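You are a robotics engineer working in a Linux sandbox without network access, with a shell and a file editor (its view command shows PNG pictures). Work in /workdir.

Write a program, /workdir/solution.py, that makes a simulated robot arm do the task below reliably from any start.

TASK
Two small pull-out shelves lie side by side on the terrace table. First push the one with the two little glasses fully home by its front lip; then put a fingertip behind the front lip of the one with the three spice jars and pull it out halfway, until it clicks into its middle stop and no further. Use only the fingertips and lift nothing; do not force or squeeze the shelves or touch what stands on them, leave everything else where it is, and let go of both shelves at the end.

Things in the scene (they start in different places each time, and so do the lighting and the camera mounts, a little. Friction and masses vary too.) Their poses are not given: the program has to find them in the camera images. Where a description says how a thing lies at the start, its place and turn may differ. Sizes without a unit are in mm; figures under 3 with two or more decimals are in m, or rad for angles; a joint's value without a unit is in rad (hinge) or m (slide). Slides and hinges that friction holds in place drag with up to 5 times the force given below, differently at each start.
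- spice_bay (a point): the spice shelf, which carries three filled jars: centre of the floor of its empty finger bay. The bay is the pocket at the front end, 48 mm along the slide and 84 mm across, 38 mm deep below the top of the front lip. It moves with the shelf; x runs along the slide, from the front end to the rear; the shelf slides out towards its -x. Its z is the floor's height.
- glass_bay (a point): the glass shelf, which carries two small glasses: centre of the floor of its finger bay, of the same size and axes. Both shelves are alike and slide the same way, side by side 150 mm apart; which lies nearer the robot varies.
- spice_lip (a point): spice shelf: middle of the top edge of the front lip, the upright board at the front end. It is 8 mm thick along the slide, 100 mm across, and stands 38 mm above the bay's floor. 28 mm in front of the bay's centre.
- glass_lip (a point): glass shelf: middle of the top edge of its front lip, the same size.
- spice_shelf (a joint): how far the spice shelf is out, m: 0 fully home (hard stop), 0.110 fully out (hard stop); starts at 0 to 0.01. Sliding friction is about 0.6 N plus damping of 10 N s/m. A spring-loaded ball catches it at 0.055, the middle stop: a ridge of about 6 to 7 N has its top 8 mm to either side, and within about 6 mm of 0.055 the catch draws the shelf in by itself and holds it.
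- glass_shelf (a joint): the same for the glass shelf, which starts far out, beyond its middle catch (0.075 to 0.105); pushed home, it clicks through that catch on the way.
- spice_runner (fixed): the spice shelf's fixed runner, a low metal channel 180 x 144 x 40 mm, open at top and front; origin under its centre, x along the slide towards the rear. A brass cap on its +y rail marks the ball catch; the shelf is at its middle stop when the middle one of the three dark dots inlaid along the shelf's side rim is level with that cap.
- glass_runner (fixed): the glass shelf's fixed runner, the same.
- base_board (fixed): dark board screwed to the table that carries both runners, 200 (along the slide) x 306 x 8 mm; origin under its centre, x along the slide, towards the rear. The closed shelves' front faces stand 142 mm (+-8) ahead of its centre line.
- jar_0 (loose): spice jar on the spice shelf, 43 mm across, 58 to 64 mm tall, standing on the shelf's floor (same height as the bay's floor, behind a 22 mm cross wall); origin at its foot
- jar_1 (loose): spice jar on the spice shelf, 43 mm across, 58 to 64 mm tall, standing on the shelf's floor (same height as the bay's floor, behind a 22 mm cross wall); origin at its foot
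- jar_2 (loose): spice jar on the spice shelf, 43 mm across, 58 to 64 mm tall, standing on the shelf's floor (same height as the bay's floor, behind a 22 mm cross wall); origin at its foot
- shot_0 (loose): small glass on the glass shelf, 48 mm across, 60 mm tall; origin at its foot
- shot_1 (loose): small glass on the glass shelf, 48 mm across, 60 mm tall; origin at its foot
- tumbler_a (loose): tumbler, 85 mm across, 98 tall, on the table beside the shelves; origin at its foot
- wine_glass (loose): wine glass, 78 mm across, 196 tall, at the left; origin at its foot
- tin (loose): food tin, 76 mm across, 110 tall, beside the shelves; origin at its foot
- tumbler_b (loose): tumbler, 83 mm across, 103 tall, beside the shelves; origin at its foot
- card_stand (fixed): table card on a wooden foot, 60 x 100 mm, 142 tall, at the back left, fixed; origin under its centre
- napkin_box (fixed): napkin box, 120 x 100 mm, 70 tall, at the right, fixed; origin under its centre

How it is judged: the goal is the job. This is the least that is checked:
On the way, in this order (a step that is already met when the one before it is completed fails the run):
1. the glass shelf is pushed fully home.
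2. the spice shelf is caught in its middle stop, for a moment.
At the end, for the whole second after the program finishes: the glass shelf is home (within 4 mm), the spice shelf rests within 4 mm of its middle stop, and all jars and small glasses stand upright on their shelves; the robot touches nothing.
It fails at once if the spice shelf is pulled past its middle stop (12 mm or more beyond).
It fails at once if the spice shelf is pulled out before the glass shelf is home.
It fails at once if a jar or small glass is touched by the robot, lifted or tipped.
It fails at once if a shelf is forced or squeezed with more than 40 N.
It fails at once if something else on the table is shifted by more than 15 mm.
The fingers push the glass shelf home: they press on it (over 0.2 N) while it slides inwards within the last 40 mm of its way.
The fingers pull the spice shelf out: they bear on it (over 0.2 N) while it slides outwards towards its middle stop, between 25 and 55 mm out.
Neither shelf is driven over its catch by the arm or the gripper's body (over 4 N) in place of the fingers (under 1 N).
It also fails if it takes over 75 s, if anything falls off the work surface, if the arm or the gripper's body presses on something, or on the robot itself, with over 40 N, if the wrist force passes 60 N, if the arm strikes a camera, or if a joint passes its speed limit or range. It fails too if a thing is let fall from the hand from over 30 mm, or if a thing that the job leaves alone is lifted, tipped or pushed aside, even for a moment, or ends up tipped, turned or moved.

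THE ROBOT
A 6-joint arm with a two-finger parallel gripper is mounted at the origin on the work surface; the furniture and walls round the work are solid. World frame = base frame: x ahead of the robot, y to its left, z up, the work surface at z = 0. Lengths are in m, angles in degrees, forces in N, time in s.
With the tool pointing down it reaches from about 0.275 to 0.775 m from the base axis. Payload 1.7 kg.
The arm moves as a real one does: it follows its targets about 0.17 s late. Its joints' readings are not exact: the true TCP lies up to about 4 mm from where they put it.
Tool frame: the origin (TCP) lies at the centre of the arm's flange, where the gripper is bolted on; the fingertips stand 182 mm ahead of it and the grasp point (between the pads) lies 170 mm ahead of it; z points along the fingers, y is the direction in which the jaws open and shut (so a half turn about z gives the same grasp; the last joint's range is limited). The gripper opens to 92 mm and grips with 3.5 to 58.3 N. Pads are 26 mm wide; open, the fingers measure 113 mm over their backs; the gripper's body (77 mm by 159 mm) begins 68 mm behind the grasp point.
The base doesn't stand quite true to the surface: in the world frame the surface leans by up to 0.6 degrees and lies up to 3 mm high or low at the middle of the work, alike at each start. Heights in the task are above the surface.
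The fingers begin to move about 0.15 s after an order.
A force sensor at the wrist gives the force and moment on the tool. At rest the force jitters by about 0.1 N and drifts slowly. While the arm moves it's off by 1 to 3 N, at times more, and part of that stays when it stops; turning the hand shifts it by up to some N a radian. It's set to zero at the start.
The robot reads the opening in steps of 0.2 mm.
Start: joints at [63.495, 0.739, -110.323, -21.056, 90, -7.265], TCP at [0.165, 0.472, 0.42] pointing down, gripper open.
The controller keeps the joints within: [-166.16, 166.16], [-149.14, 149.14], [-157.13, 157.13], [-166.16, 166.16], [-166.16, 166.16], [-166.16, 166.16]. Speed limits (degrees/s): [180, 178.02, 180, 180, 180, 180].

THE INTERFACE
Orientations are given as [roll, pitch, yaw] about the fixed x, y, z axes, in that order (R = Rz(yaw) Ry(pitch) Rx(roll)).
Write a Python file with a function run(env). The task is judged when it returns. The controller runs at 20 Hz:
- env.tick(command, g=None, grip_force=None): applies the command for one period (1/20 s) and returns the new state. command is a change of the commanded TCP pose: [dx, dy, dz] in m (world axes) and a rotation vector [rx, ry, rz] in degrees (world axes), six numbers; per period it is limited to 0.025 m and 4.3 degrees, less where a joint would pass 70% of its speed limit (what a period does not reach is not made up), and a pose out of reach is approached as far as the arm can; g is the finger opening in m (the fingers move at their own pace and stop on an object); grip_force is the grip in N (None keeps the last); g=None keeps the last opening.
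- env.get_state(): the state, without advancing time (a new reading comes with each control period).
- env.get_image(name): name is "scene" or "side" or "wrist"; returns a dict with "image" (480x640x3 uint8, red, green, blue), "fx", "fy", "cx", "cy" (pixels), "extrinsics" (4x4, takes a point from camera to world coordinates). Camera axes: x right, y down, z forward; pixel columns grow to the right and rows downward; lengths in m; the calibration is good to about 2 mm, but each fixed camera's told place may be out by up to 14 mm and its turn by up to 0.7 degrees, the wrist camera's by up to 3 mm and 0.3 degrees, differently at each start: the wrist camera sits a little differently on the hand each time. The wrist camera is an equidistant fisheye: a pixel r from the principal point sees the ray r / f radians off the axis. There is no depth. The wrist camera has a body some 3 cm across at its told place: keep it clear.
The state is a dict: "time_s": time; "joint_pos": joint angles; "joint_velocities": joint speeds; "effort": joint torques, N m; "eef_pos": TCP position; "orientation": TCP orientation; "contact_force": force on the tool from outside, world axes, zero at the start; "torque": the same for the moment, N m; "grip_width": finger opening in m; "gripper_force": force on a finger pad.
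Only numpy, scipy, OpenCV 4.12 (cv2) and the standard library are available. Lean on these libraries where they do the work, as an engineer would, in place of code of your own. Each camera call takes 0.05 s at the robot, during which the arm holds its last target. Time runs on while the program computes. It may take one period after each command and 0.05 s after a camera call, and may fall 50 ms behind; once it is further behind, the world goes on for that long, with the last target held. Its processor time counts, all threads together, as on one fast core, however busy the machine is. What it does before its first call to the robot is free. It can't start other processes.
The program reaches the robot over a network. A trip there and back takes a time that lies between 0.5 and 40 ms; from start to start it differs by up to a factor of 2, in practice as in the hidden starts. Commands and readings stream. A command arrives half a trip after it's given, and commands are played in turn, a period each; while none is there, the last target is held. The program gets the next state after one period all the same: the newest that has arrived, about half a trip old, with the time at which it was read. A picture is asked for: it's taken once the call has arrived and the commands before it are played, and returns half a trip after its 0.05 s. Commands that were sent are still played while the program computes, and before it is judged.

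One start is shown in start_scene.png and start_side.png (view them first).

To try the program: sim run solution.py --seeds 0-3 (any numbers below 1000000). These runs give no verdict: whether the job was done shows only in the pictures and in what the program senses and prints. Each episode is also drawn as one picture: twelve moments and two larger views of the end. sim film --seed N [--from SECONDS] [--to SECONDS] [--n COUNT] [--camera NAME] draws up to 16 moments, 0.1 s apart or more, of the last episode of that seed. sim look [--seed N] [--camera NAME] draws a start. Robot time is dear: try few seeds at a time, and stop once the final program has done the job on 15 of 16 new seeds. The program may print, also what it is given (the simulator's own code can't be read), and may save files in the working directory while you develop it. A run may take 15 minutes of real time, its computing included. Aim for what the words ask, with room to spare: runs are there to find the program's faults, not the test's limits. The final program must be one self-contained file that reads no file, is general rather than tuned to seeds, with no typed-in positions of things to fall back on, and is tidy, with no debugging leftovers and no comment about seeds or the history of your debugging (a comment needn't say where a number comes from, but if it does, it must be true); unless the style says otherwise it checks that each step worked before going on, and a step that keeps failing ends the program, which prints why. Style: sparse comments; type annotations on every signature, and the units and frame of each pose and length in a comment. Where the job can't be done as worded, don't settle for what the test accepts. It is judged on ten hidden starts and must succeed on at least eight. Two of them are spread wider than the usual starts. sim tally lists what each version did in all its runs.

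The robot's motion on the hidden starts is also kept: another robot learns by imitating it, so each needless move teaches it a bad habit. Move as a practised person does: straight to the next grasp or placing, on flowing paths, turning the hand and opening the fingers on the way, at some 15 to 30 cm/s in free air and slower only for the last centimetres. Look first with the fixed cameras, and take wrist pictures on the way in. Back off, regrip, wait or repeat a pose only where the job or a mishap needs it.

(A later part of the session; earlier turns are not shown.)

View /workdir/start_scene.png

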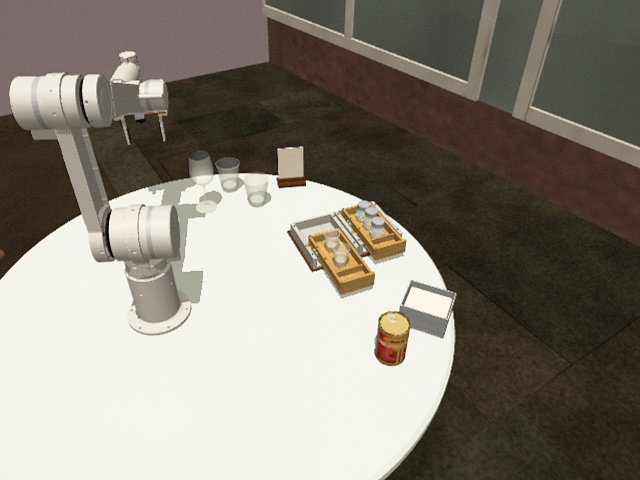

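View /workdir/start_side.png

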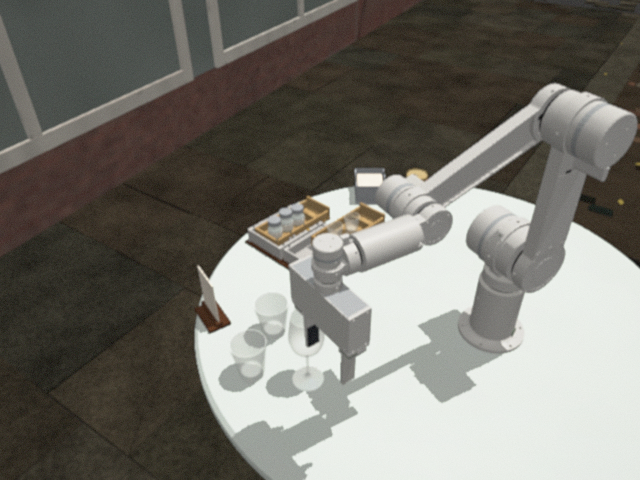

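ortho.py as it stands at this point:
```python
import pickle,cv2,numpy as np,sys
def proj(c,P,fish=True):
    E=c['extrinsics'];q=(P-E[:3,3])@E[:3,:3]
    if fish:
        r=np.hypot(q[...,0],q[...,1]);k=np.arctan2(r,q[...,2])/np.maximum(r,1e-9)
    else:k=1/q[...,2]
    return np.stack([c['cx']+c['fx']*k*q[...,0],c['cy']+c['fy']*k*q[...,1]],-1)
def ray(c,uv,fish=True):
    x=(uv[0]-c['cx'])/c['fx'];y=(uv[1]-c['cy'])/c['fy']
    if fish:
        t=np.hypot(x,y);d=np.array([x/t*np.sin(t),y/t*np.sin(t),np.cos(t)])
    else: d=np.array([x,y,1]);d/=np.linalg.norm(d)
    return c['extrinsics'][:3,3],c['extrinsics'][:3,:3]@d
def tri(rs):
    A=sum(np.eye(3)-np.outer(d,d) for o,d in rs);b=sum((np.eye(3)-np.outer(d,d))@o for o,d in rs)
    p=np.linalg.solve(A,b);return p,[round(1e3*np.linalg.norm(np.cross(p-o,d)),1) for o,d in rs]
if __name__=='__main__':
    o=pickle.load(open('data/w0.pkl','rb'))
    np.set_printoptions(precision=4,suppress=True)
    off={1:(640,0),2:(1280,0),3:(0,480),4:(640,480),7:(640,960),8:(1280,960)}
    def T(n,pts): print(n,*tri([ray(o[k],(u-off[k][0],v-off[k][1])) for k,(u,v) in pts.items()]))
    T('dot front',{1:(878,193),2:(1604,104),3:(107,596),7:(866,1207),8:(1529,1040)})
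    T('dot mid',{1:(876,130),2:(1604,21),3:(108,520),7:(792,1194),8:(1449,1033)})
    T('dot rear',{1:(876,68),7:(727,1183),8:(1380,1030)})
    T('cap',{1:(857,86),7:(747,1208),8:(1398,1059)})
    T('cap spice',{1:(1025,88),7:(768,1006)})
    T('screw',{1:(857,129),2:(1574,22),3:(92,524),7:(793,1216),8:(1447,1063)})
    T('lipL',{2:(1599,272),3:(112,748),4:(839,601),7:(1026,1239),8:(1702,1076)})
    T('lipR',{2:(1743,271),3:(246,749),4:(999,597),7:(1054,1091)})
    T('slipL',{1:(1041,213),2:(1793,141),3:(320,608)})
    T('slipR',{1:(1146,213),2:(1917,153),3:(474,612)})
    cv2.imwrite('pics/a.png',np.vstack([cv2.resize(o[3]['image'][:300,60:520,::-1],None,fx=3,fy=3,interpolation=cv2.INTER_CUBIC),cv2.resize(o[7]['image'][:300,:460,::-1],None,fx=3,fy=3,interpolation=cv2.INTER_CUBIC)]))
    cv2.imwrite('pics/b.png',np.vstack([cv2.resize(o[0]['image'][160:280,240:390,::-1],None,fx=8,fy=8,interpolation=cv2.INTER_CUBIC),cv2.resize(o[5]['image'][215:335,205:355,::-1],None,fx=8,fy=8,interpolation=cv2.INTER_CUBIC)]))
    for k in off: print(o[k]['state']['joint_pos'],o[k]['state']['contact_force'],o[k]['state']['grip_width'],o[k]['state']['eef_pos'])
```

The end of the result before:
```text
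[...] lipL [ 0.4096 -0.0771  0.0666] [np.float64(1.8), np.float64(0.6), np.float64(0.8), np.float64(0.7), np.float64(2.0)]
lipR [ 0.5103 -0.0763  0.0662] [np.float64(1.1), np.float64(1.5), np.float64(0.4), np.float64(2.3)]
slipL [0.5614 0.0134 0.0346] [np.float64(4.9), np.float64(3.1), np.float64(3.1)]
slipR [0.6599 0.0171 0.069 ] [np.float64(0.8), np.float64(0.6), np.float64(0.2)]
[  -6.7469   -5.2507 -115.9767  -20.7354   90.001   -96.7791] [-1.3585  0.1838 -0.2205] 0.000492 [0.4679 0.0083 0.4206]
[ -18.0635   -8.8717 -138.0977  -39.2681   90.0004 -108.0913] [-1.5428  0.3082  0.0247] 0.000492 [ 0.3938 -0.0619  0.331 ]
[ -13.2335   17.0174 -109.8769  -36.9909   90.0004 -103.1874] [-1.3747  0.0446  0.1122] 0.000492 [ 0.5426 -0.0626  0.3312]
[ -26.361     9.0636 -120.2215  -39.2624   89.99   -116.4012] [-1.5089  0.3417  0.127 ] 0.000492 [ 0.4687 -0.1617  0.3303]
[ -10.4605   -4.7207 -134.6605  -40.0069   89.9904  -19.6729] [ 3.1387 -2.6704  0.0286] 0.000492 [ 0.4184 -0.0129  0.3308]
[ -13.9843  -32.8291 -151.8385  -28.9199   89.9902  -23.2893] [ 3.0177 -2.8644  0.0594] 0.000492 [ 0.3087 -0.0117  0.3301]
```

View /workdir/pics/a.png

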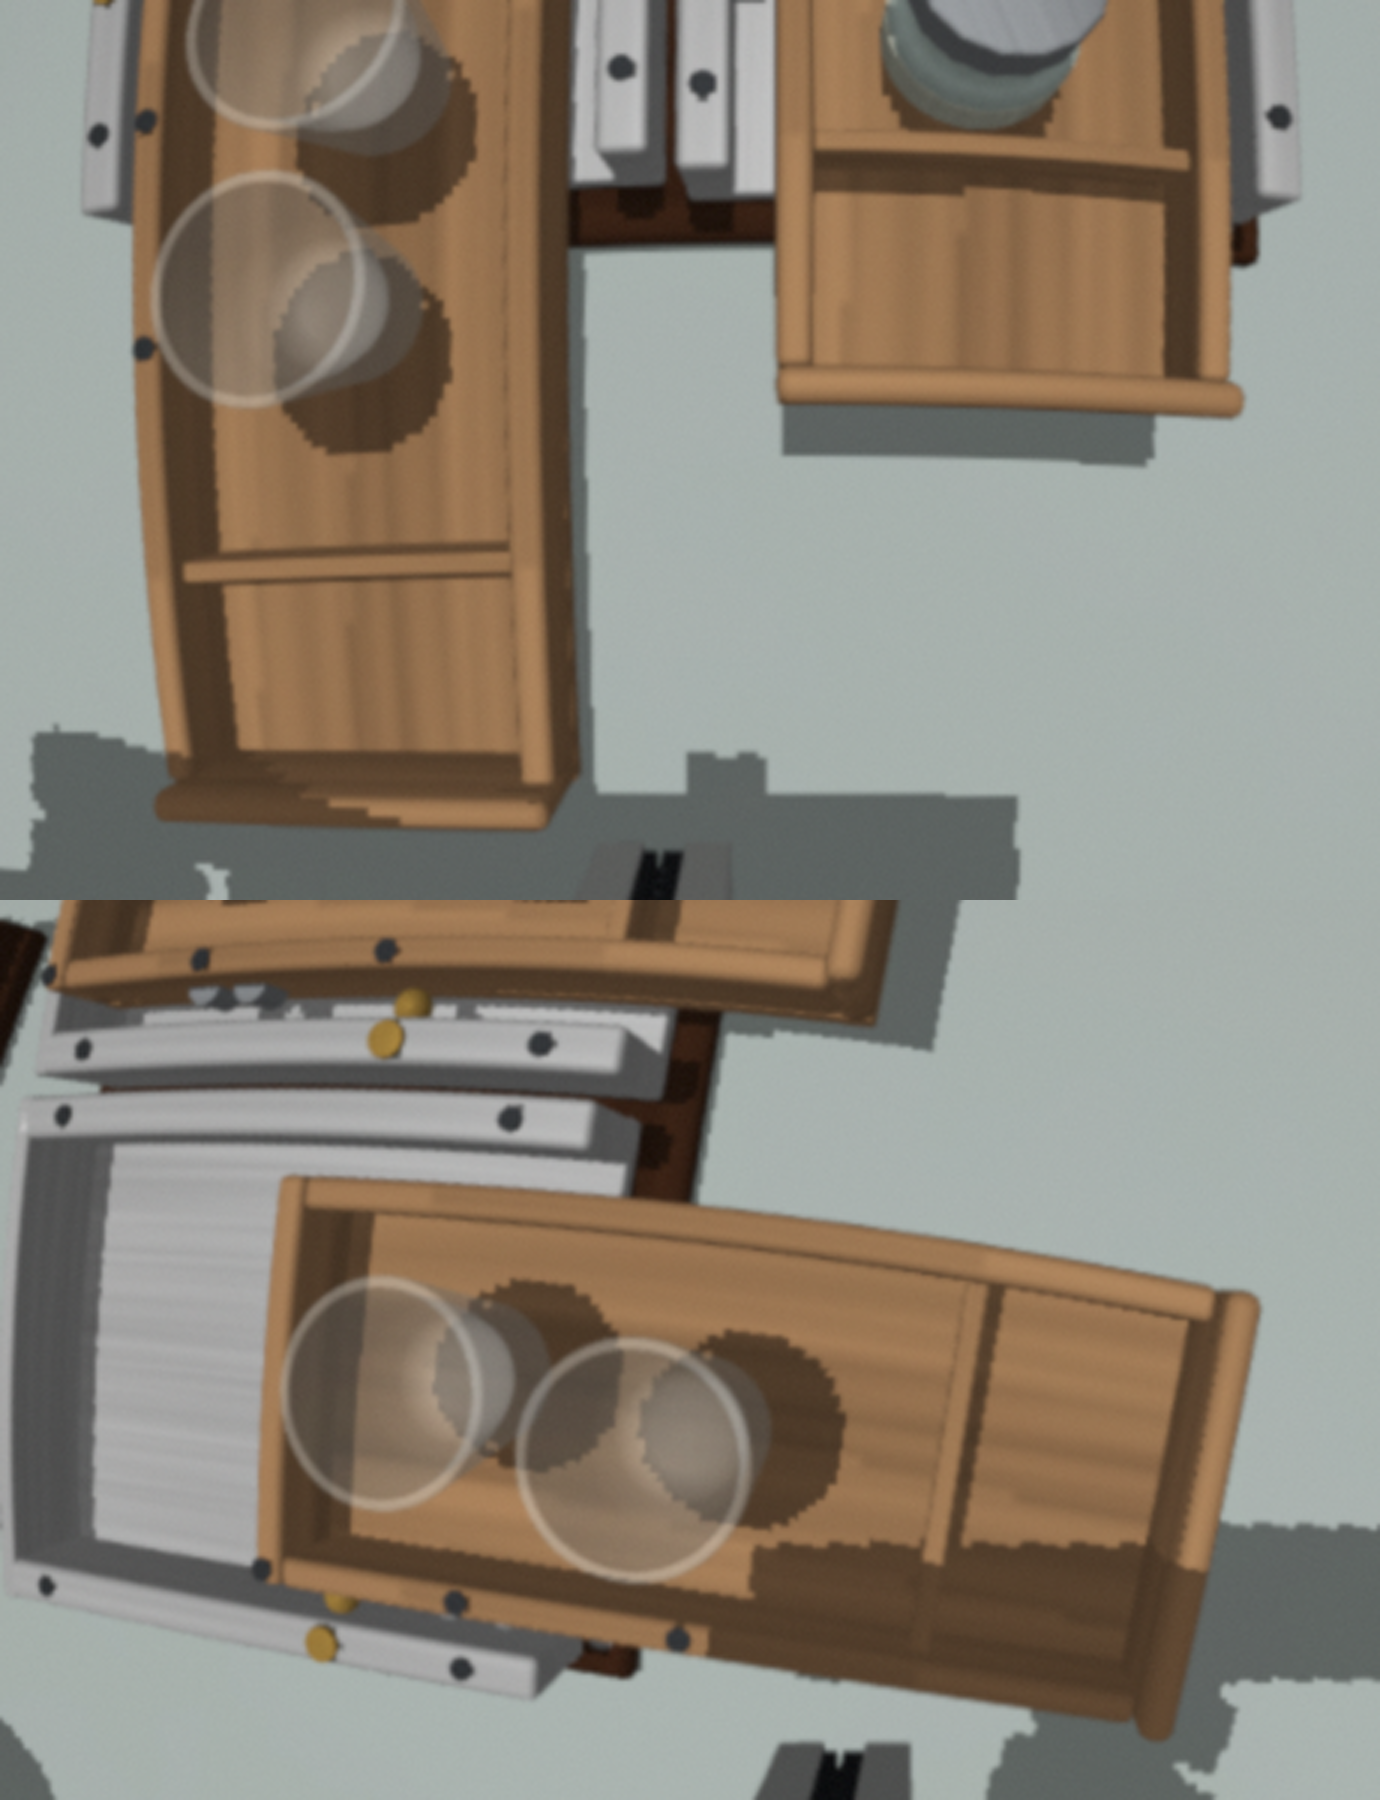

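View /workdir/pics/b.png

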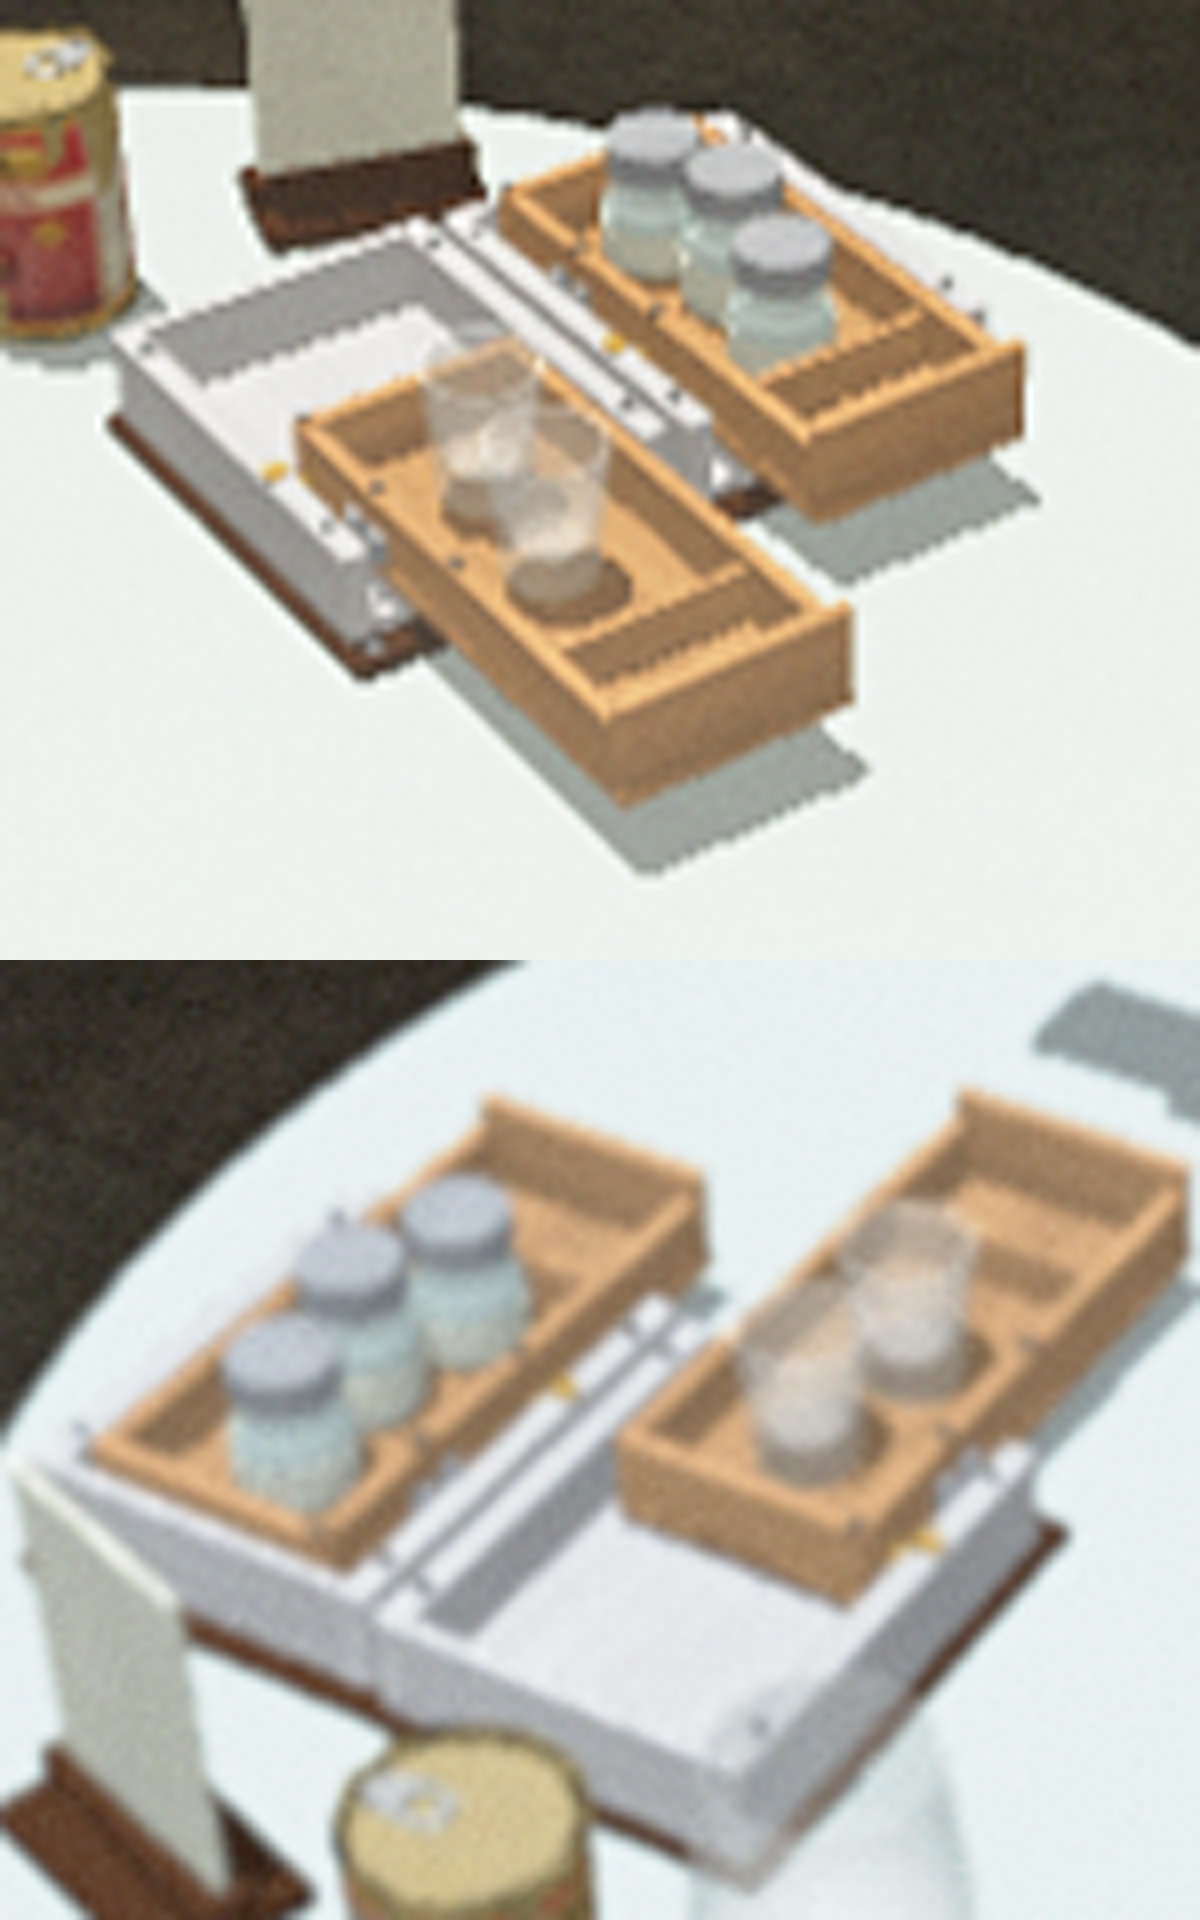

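```bash
cd /workdir; cat > col.py <<'E'
import pickle,cv2,numpy as np
o=pickle.load(open('data/w0.pkl','rb'))
im=o[7]['image'].astype(float)
for n,(u,v) in dict(wood=(280,180),rim=(300,115),shade=(300,240),wall=(115,130),cap=(128,46),cap2=(107,247),board=(228,60),table=(500,100),tshade=(450,230),rail=(80,73),dot=(226,246),finger=(295,330)).items():
    c=im[v-1:v+2,u-1:u+2].mean((0,1));print(n,c.round(),(c/c[0]).round(2))
ims=[]
for k in range(12):
    d=pickle.load(open(f'data/s_{k}.pkl','rb'))
    im=cv2.GaussianBlur(d['scene']['image'].astype(np.float32),(0,0),0.7)
    g=im.mean(2);wh=np.median(im[g>np.percentile(g,85)],0)
    w=d['wrist']['image'].astype(np.float32);gw=w.mean(2)
    print(k,wh,np.median(w[gw>np.percentile(gw,85)],0))
    im/=wh;r,g,b=im.transpose(2,0,1)
    m=(b<0.68*r)&(g>0.58*r)&(g<0.86*r)&(r>0.27)
    v=d['scene']['image'][...,::-1].copy()//2;v[m]=(0,255,0);ims.append(v[100:400,120:520])
cv2.imwrite('pics/a.png',np.vstack([np.hstack(ims[i:i+4]) for i in (0,4,8)]))
E
python3 col.py
```

View /workdir/pics/a.png

```text
wood [101.  76.  53.] [1.   0.75 0.52]
rim [157. 119.  83.] [1.   0.76 0.53]
shade [86. 64. 45.] [1.   0.75 0.52]
wall [121. 110.  98.] [1.   0.91 0.81]
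cap [158. 125.  59.] [1.   0.79 0.37]
cap2 [155. 123.  58.] [1.   0.79 0.37]
board [29. 18. 10.] [1.   0.61 0.34]
table [168. 178. 174.] [1.   1.06 1.04]
tshade [ 95. 101.  98.] [1.   1.07 1.04]
rail [173. 174. 173.] [1. 1. 1.]
dot [50. 53. 56.] [1.   1.05 1.11]
finger [78. 79. 79.] [1.   1.01 1.  ]
0 [243.48154 244.27765 233.95496] [204. 205. 192.]
1 [238.92105 241.91278 237.04073] [179. 185. 179.]
2 [234.05331 238.93683 234.05307] [201. 209. 202.]
3 [239.91856 243.95982 239.902  ] [167. 177. 173.]
4 [241.24902 243.91559 241.46475] [175. 175. 173.]
5 [244.00172 244.13437 240.01047] [215. 217. 219.]
6 [243.416   243.95285 239.96747] [190. 191. 192.]
7 [241.23824 244.20184 239.08478] [189. 194. 190.]
8 [243.20547 244.21277 236.23758] [181. 185. 173.]
9 [241.74109 244.32684 241.43349] [186. 191. 187.]
10 [244.19319 243.29565 232.85898] [207. 208. 205.]
11 [228.31876 231.06903 225.44144] [187. 192. 187.]
```

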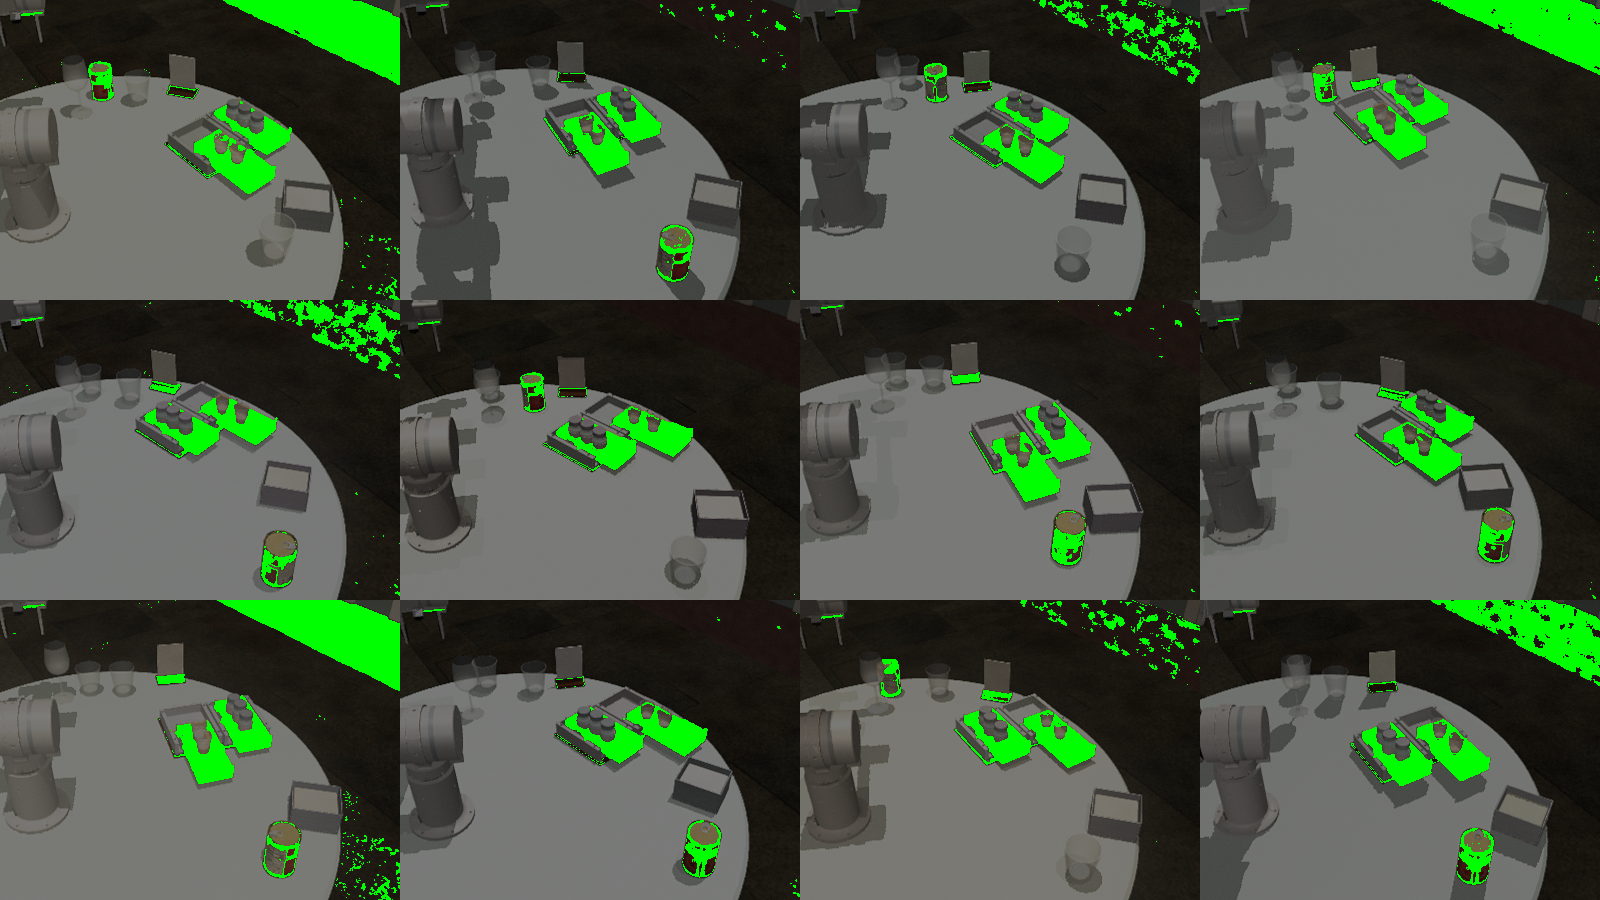

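```bash
cd /workdir; cat > p1.py <<'E'
"""Push the glass shelf home, then pull the spice shelf out into its middle stop.

Lengths are in m, angles in rad, forces in N and times in s unless noted. "World" is the robot's
base frame. The "slide frame" has its origin at a point near the shelves; its axes are
along (towards the shelves' rear), across (to the left of that) and up (world z).
"""
from __future__ import annotations

from dataclasses import dataclass, replace
from typing import Any

import cv2
import numpy as np
from scipy.optimize import least_squares

Array = np.ndarray
GLASS, SPICE = 0, 1

# Shelf geometry, m. Heights are above the table, lengths run rearwards from the front face.
SHELF_LENGTH = 0.226
SHELF_HALF_WIDTH = 0.048
SHELF_PITCH = 0.150
LIP_HALF_WIDTH = 0.050
LIP_THICKNESS = 0.008
UNDERSIDE_Z = 0.024
RIM_Z = 0.058
LIP_Z = 0.068
LOAD_TOP_Z = 0.092
CAP_Z = 0.050
CAP_ACROSS = 0.067  # brass cap, from the shelf's centre line
CAP_BEHIND_HOME = 0.113  # brass cap, from the front face of the closed shelf
MIDDLE_STOP = 0.055
TYPICAL_STAGGER = 0.085  # the spice shelf's front behind the glass shelf's, at the start
REACH = 0.80  # m from the base axis


class StepFailed(Exception):
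    """A step of the job could not be done or confirmed."""


@dataclass(frozen=True)
class Layout:
    """Where the two shelves are."""

    origin: Array  # slide frame's origin, world xyz, m
    yaw: float  # direction of "along" about world z, rad
    across: Array  # centre line of each shelf, slide frame, m
    front: Array  # front face of each shelf, along, slide frame, m

    @property
    def axes(self) -> Array:
        """Rows: along, across and up as world unit vectors."""
        c, s = np.cos(self.yaw), np.sin(self.yaw)
        return np.array([[c, s, 0.0], [-s, c, 0.0], [0.0, 0.0, 1.0]])

    def on_shelf(self, shelf: int, offset: Array | tuple[float, ...]) -> Array:
        """World points (m) for slide-frame offsets (m) from the table under a front face's middle."""
        return self.origin + (np.asarray(offset) + (self.front[shelf], self.across[shelf], 0.0)) @ self.axes


class Picture:
    """One camera image that can be sampled at world points."""

    def __init__(self, env: Any, name: str) -> None:
        self.shot = env.get_image(name)
        self.on_wrist = name == "wrist"
        self.pose = np.asarray(self.shot["extrinsics"])  # camera to world, m
        self.position = self.pose[:3, 3]
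        pixels = self.shot["image"][::8, ::8].reshape(-1, 3).astype(np.float32)
        brightness = pixels.min(axis=1)
        self.white = np.median(pixels[brightness >= np.percentile(brightness, 85)], axis=0)

    def sample(self, points: Array) -> tuple[Array, Array]:
        """Colour (1 = the table's white) and visibility of a 2-D array of world points (m)."""
        x, y, z = np.moveaxis((points - self.position) @ self.pose[:3, :3], -1, 0).astype(np.float32)
        radius = np.maximum(np.hypot(x, y), 1e-6)
        scale = np.arctan2(radius, z) / radius if self.on_wrist else 1.0 / np.maximum(z, 1e-3)
        u = (self.shot["cx"] + self.shot["fx"] * scale * x).astype(np.float32)
        v = (self.shot["cy"] + self.shot["fy"] * scale * y).astype(np.float32)
        rows, columns = self.shot["image"].shape[:2]
        visible = (u > 1) & (u < columns - 2) & (v > 1) & (v < rows - 2)
        if self.on_wrist:  # the gripper's body and shut fingers, in pixels
            visible &= (v < 365) & ~((v > 270) & (u > 220) & (u < 320))
        return cv2.remap(self.shot["image"], u, v, cv2.INTER_LINEAR) / self.white, visible


def woodiness(colour: Array) -> Array:
    """1 on the shelves' wood, lit or shaded, falling to 0 on grey, red or very dark things."""
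    red, green, blue = np.moveaxis(colour, -1, 0)
    warmth = np.clip(((red - blue) / (red + 0.02) - 0.15) / 0.25, 0.0, 1.0)
    return warmth * (green > 0.6 * red) * (green > 0.17)


def grid(xs: Array, ys: Array, z: float) -> Array:
    """Points (m) of a level grid, x along the columns and y along the rows."""
    return np.stack(np.broadcast_arrays(xs[None, :], ys[:, None], z), axis=-1)


def draw_pair(layout: Layout, eye: Array, cell: float, half: int) -> Array:
    """The wood seen from eye (world, m), cast on the rim's plane in world cells (m) round the origin."""
    canvas = np.zeros((2 * half + 1, 2 * half + 1), np.uint8)

    def box(shelf: int, along: tuple[float, float], width: float, up: tuple[float, float], ink: int) -> None:
        corners = layout.on_shelf(shelf, np.array([(a, b, c) for a in along for b in (-width, width) for c in up]))
        cast = eye + (corners - eye) * ((RIM_Z - eye[2]) / (corners[:, 2:] - eye[2]))
        outline = np.round(16 * ((cast - layout.origin)[:, :2] / cell + half)).astype(np.int32)
        cv2.fillConvexPoly(canvas, cv2.convexHull(outline), ink, shift=4)

    for shelf in (GLASS, SPICE):
        box(shelf, (0.003, SHELF_LENGTH - 0.003), SHELF_HALF_WIDTH - 0.003, (UNDERSIDE_Z, RIM_Z), 2)
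    box(SPICE, (0.075, 0.205), 0.016, (RIM_Z - 0.01, LOAD_TOP_Z), 0)
    box(GLASS, (0.095, 0.195), 0.016, (RIM_Z - 0.01, LOAD_TOP_Z), 1)
    return canvas.astype(np.float32)


def match_pair(picture: Picture, guesses: list[Layout], radius: float, cell: float) -> tuple[Layout, float]:
    """The guess, shifted by up to radius (m), that best fits the wood, and its correlation."""
    half, slack = round(0.24 / cell), round(radius / cell)
    steps = cell * np.arange(-half - slack, half + slack + 1)
    origin = guesses[0].origin
    colour, visible = picture.sample(grid(origin[0] + steps, origin[1] + steps, RIM_Z))
    wood = (woodiness(colour) * visible).astype(np.float32)
    best, best_score = guesses[0], -1.0
    for guess in guesses:
        scores = cv2.matchTemplate(wood, draw_pair(guess, picture.position, cell, half), cv2.TM_CCOEFF_NORMED)
        _, score, _, (column, row) = cv2.minMaxLoc(scores)
        if score > best_score:
            best_score = score
            best = replace(guess, origin=origin + cell * np.array([column - slack, row - slack, 0.0]))
    return best, best_score


def find_pair(picture: Picture) -> Layout | None:
    """Search the arm's whole reach for the two shelves in a fixed camera's picture."""
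    cell = 0.01
    steps = np.arange(-REACH, REACH, cell)
    points = grid(steps, steps, RIM_Z)
    colour, visible = picture.sample(points)
    wood = woodiness(colour) * visible * (np.hypot(points[..., 0], points[..., 1]) < REACH)
    _, _, _, (column, row) = cv2.minMaxLoc(cv2.GaussianBlur(wood.astype(np.float32), (0, 0), 0.08 / cell))
    origin = np.array([steps[column], steps[row], 0.0])
    front = (np.array([-TYPICAL_STAGGER, TYPICAL_STAGGER]) - SHELF_LENGTH) / 2
    guesses = [
        Layout(origin, yaw, side * np.array([SHELF_PITCH, -SHELF_PITCH]) / 2, front)
        for yaw in np.radians(np.arange(-180, 180, 10))
        for side in (1, -1)
    ]
    rough, _ = match_pair(picture, guesses, 0.08, 0.008)
    guesses = [
        replace(rough, yaw=rough.yaw + turn, front=front + (-spread, spread))
        for turn in np.radians(np.arange(-8, 9, 2))
        for spread in (-0.007, 0.0, 0.007)
    ]
    layout, score = match_pair(picture, guesses, 0.016, 0.004)
    DBG['score']=score
    return layout if score > 0.6 else None


def outline_points(layout: Layout, shelf: int, eye: Array) -> tuple[Array, Array]:
    """Points (world, m) on a shelf's silhouette seen from eye, and their outward normals (slide frame)."""
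    eye_along, eye_across, _ = layout.axes @ (eye - layout.on_shelf(shelf, (0.0, 0.0, 0.0)))
    ends, sides = np.linspace(-0.04, 0.04, 20), np.linspace(0.016, SHELF_LENGTH - 0.008, 36)
    faces = (  # along, across, height of the top edge, whether the face is turned to the eye, normal
        (0.0, ends, LIP_Z - LIP_THICKNESS / 2, eye_along < 0.0, (-1.0, 0.0)),
        (SHELF_LENGTH, ends[::2], RIM_Z, eye_along > SHELF_LENGTH, (1.0, 0.0)),
        (sides, SHELF_HALF_WIDTH, RIM_Z, eye_across > SHELF_HALF_WIDTH, (0.0, 1.0)),
        (sides, -SHELF_HALF_WIDTH, RIM_Z, eye_across < -SHELF_HALF_WIDTH, (0.0, -1.0)),
    )
    points, normals = [], []
    for along, across, top, facing, normal in faces:
        points.append(np.stack(np.broadcast_arrays(along, across, UNDERSIDE_Z if facing else top), axis=-1))
        normals.append(np.tile(normal, (len(points[-1]), 1)))
    return layout.on_shelf(shelf, np.vstack(points)), np.vstack(normals)


def edge_offsets(picture: Picture, points: Array, normals: Array, span: float) -> tuple[Array, Array]:
    """How far out (m) along each world normal the wood ends, and whether it does so within span (m)."""
    step, width = 0.0005, 5
    offsets = np.arange(-span - width * step, span + (width + 0.5) * step, step)
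    colour, visible = picture.sample(points[:, None] + offsets[:, None] * normals[:, None])
    kernel = np.r_[np.ones(width), 0.0, -np.ones(width)][None] / width
    drop = cv2.filter2D(woodiness(colour).astype(np.float64), -1, kernel, borderType=cv2.BORDER_REPLICATE)
    peak = drop.max(axis=1, keepdims=True)
    near_peak = np.abs(offsets - offsets[drop.argmax(axis=1), None]) < width * step
    weights = np.maximum(drop - 0.7 * peak, 0.0) * near_peak + 1e-9
    found = weights @ offsets / weights.sum(axis=1)
    return found, visible.all(axis=1) & (peak[:, 0] > 0.5) & (np.abs(found) < span)


def fit_outline(picture: Picture, layout: Layout, spans: tuple[float, ...]) -> tuple[Layout, Array]:
    """Refine the layout on the wood's edges, searched within each span (m) in turn.

    Also tells for each shelf whether enough of its front and sides was seen to trust it.
    """
    noise = 0.0007  # m
    prior = np.diag(noise / np.array([0.01, 0.01, 0.005, 0.01, 0.003]))  # fronts, across (m), yaw (rad), height (m)
    for span in spans:
        outlines = [outline_points(layout, shelf, picture.position) for shelf in (GLASS, SPICE)]
        points, normals = (np.vstack(part) for part in zip(*outlines))
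        owner = np.repeat((GLASS, SPICE), len(points) // 2)
        offsets, found = edge_offsets(picture, points, normals @ layout.axes[:2], span)
        local = (points - layout.origin) @ layout.axes.T
        sight = (points - picture.position) @ layout.axes.T
        jacobian = np.column_stack((
            normals[:, 0] * (owner == GLASS),
            normals[:, 0] * (owner == SPICE),
            normals[:, 1],
            normals[:, 1] * local[:, 0] - normals[:, 0] * local[:, 1],
            -(normals * sight[:, :2]).sum(axis=1) / sight[:, 2],
        ))
        system, wanted = np.vstack((jacobian[found], prior)), np.r_[offsets[found], np.zeros(5)]
        change = least_squares(
            lambda x: system @ x - wanted, np.zeros(5), lambda x: system.copy(),
            loss="cauchy", f_scale=max(noise, span / 5), max_nfev=12,
        ).x
        layout = Layout(
            layout.origin + (0.0, 0.0, change[4]), layout.yaw + change[3],
            layout.across + change[2], layout.front + change[:2],
        )
    agrees = found & (np.abs(jacobian @ change - offsets) < 0.0015)
    DBG.update(points=points,normals=normals,res=offsets-jacobian@change,found=found,owner=owner,agrees=agrees)
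    fronts = np.bincount(owner[agrees & (normals[:, 0] < 0)], minlength=2)
    sides = np.bincount(owner[agrees & (normals[:, 1] != 0)], minlength=2)
    return layout, (fronts >= 6) & (sides >= 10)


def read_extension(picture: Picture, layout: Layout, shelf: int) -> float | None:
    """How far out (m) a shelf is, from its front face to the runner's brass cap; None if that is hidden."""
    step = 0.0005
    along = np.arange(CAP_BEHIND_HOME - 0.02, CAP_BEHIND_HOME + 0.13, step)
    strip = grid(along, CAP_ACROSS + np.linspace(-0.003, 0.003, 7), CAP_Z)
    colour, visible = picture.sample(layout.on_shelf(shelf, strip))
    yellow = ((colour[..., 1] - colour[..., 2]) / (colour[..., 1] + 0.15)).mean(axis=0)
    brass = np.convolve(yellow, np.ones(15) / 15, "same")
    near_peak = np.abs(along - along[brass.argmax()]) < 0.008
    DBG['cap',shelf]=(round(brass.max(),2),round(brass[~near_peak].max(),2))
    if brass.max() < 0.2 or brass[~near_peak].max() > 0.7 * brass.max() or not visible[:, near_peak].all():
        return None
    weights = np.maximum(yellow - 0.4 * brass.max(), 0.0) * near_peak
    return float(weights @ along / weights.sum()) - CAP_BEHIND_HOME
DBG={}
E
cat > t1.py <<'E'
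import pickle,time,cv2,numpy as np
from p1 import *
from ortho import proj
cv2.setNumThreads(1)
np.set_printoptions(precision=4,suppress=True,linewidth=200)
class F:
    def __init__(s,d):s.d=d
    def get_image(s,n):return s.d
def draw(d,L,fish,sc=1):
    im=cv2.resize(d['image'][...,::-1],None,fx=sc,fy=sc)
    for sh in (0,1):
        P,_=outline_points(L,sh,d['extrinsics'][:3,3])
        P=np.vstack([P,L.on_shelf(sh,grid(np.arange(.1,.23,.01),np.array([CAP_ACROSS]),CAP_Z))[0]])
        for u,v in (proj(d,P,fish)+.5)*sc-.5: cv2.circle(im,(int(round(u)),int(round(v))),1,(255,0,0) if sh else (0,0,255),-1)
    return im
if __name__=='__main__':
  ims=[]
  for k in range(12):
    d=pickle.load(open(f'data/s_{k}.pkl','rb'))['scene']
    t=time.process_time();L=find_pair(Picture(F(d),'scene'));t=time.process_time()-t
    print(k,round(t,3),round(DBG['score'],2),np.degrees(L.yaw).round(),L.on_shelf(0,(0,0,0)),L.on_shelf(1,(0,0,0)))
    ims.append(draw(d,L,False,2)[300:640,480:940])
  cv2.imwrite('pics/a.png',np.vstack([np.hstack(ims[i:i+4]) for i in (0,4,8)]))
  o=pickle.load(open('data/w0.pkl','rb'))
  L=find_pair(Picture(F(o[0]),'scene'));print(L.on_shelf(0,(0,0,0)),np.degrees(L.yaw))
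  t=time.process_time();L,sc=match_pair(Picture(F(o[1]),'wrist'),[L],0.048,0.004);print(sc,L.on_shelf(0,(0,0,0)),time.process_time()-t)
  ims=[]
  for k in (1,2,3,4,7,8):
    t=time.process_time()
    p=Picture(F(o[k]),'wrist');M,ok=fit_outline(p,L,(0.012,0.005,0.003));
    e=[read_extension(p,M,s) for s in (0,1)]
    print(k,round(time.process_time()-t,3),ok,np.degrees(M.yaw).round(2),M.on_shelf(0,(0,0,0)),M.on_shelf(1,(0,0,0)),e,DBG['cap',0],DBG['cap',1])
    for s in (0,1):
        print('    ',[(n,int(m.sum()),round(float(np.median(DBG['res'][m]))*1e3,1)) for n in ((-1,0),(1,0),(0,1),(0,-1)) for m in [DBG['found']&(DBG['owner']==s)&(DBG['normals']==n).all(1)] if m.any()])
    if k==1:L=M
    ims.append(draw(o[k],M,True))
  cv2.imwrite('pics/b.png',np.vstack([np.hstack(ims[i:i+3]) for i in (0,3)]))
E
OMP_NUM_THREADS=1 OPENBLAS_NUM_THREADS=1 python3 t1.py
```

View /workdir/pics/a.png

View /workdir/pics/b.png

```text
Traceback (most recent call last):
  File "/workdir/t1.py", line 21, in <module>
    print(k,round(t,3),round(DBG['score'],2),np.degrees(L.yaw).round(),L.on_shelf(0,(0,0,0)),L.on_shelf(1,(0,0,0)))
                                                        ^^^^^
AttributeError: 'NoneType' object has no attribute 'yaw'
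```

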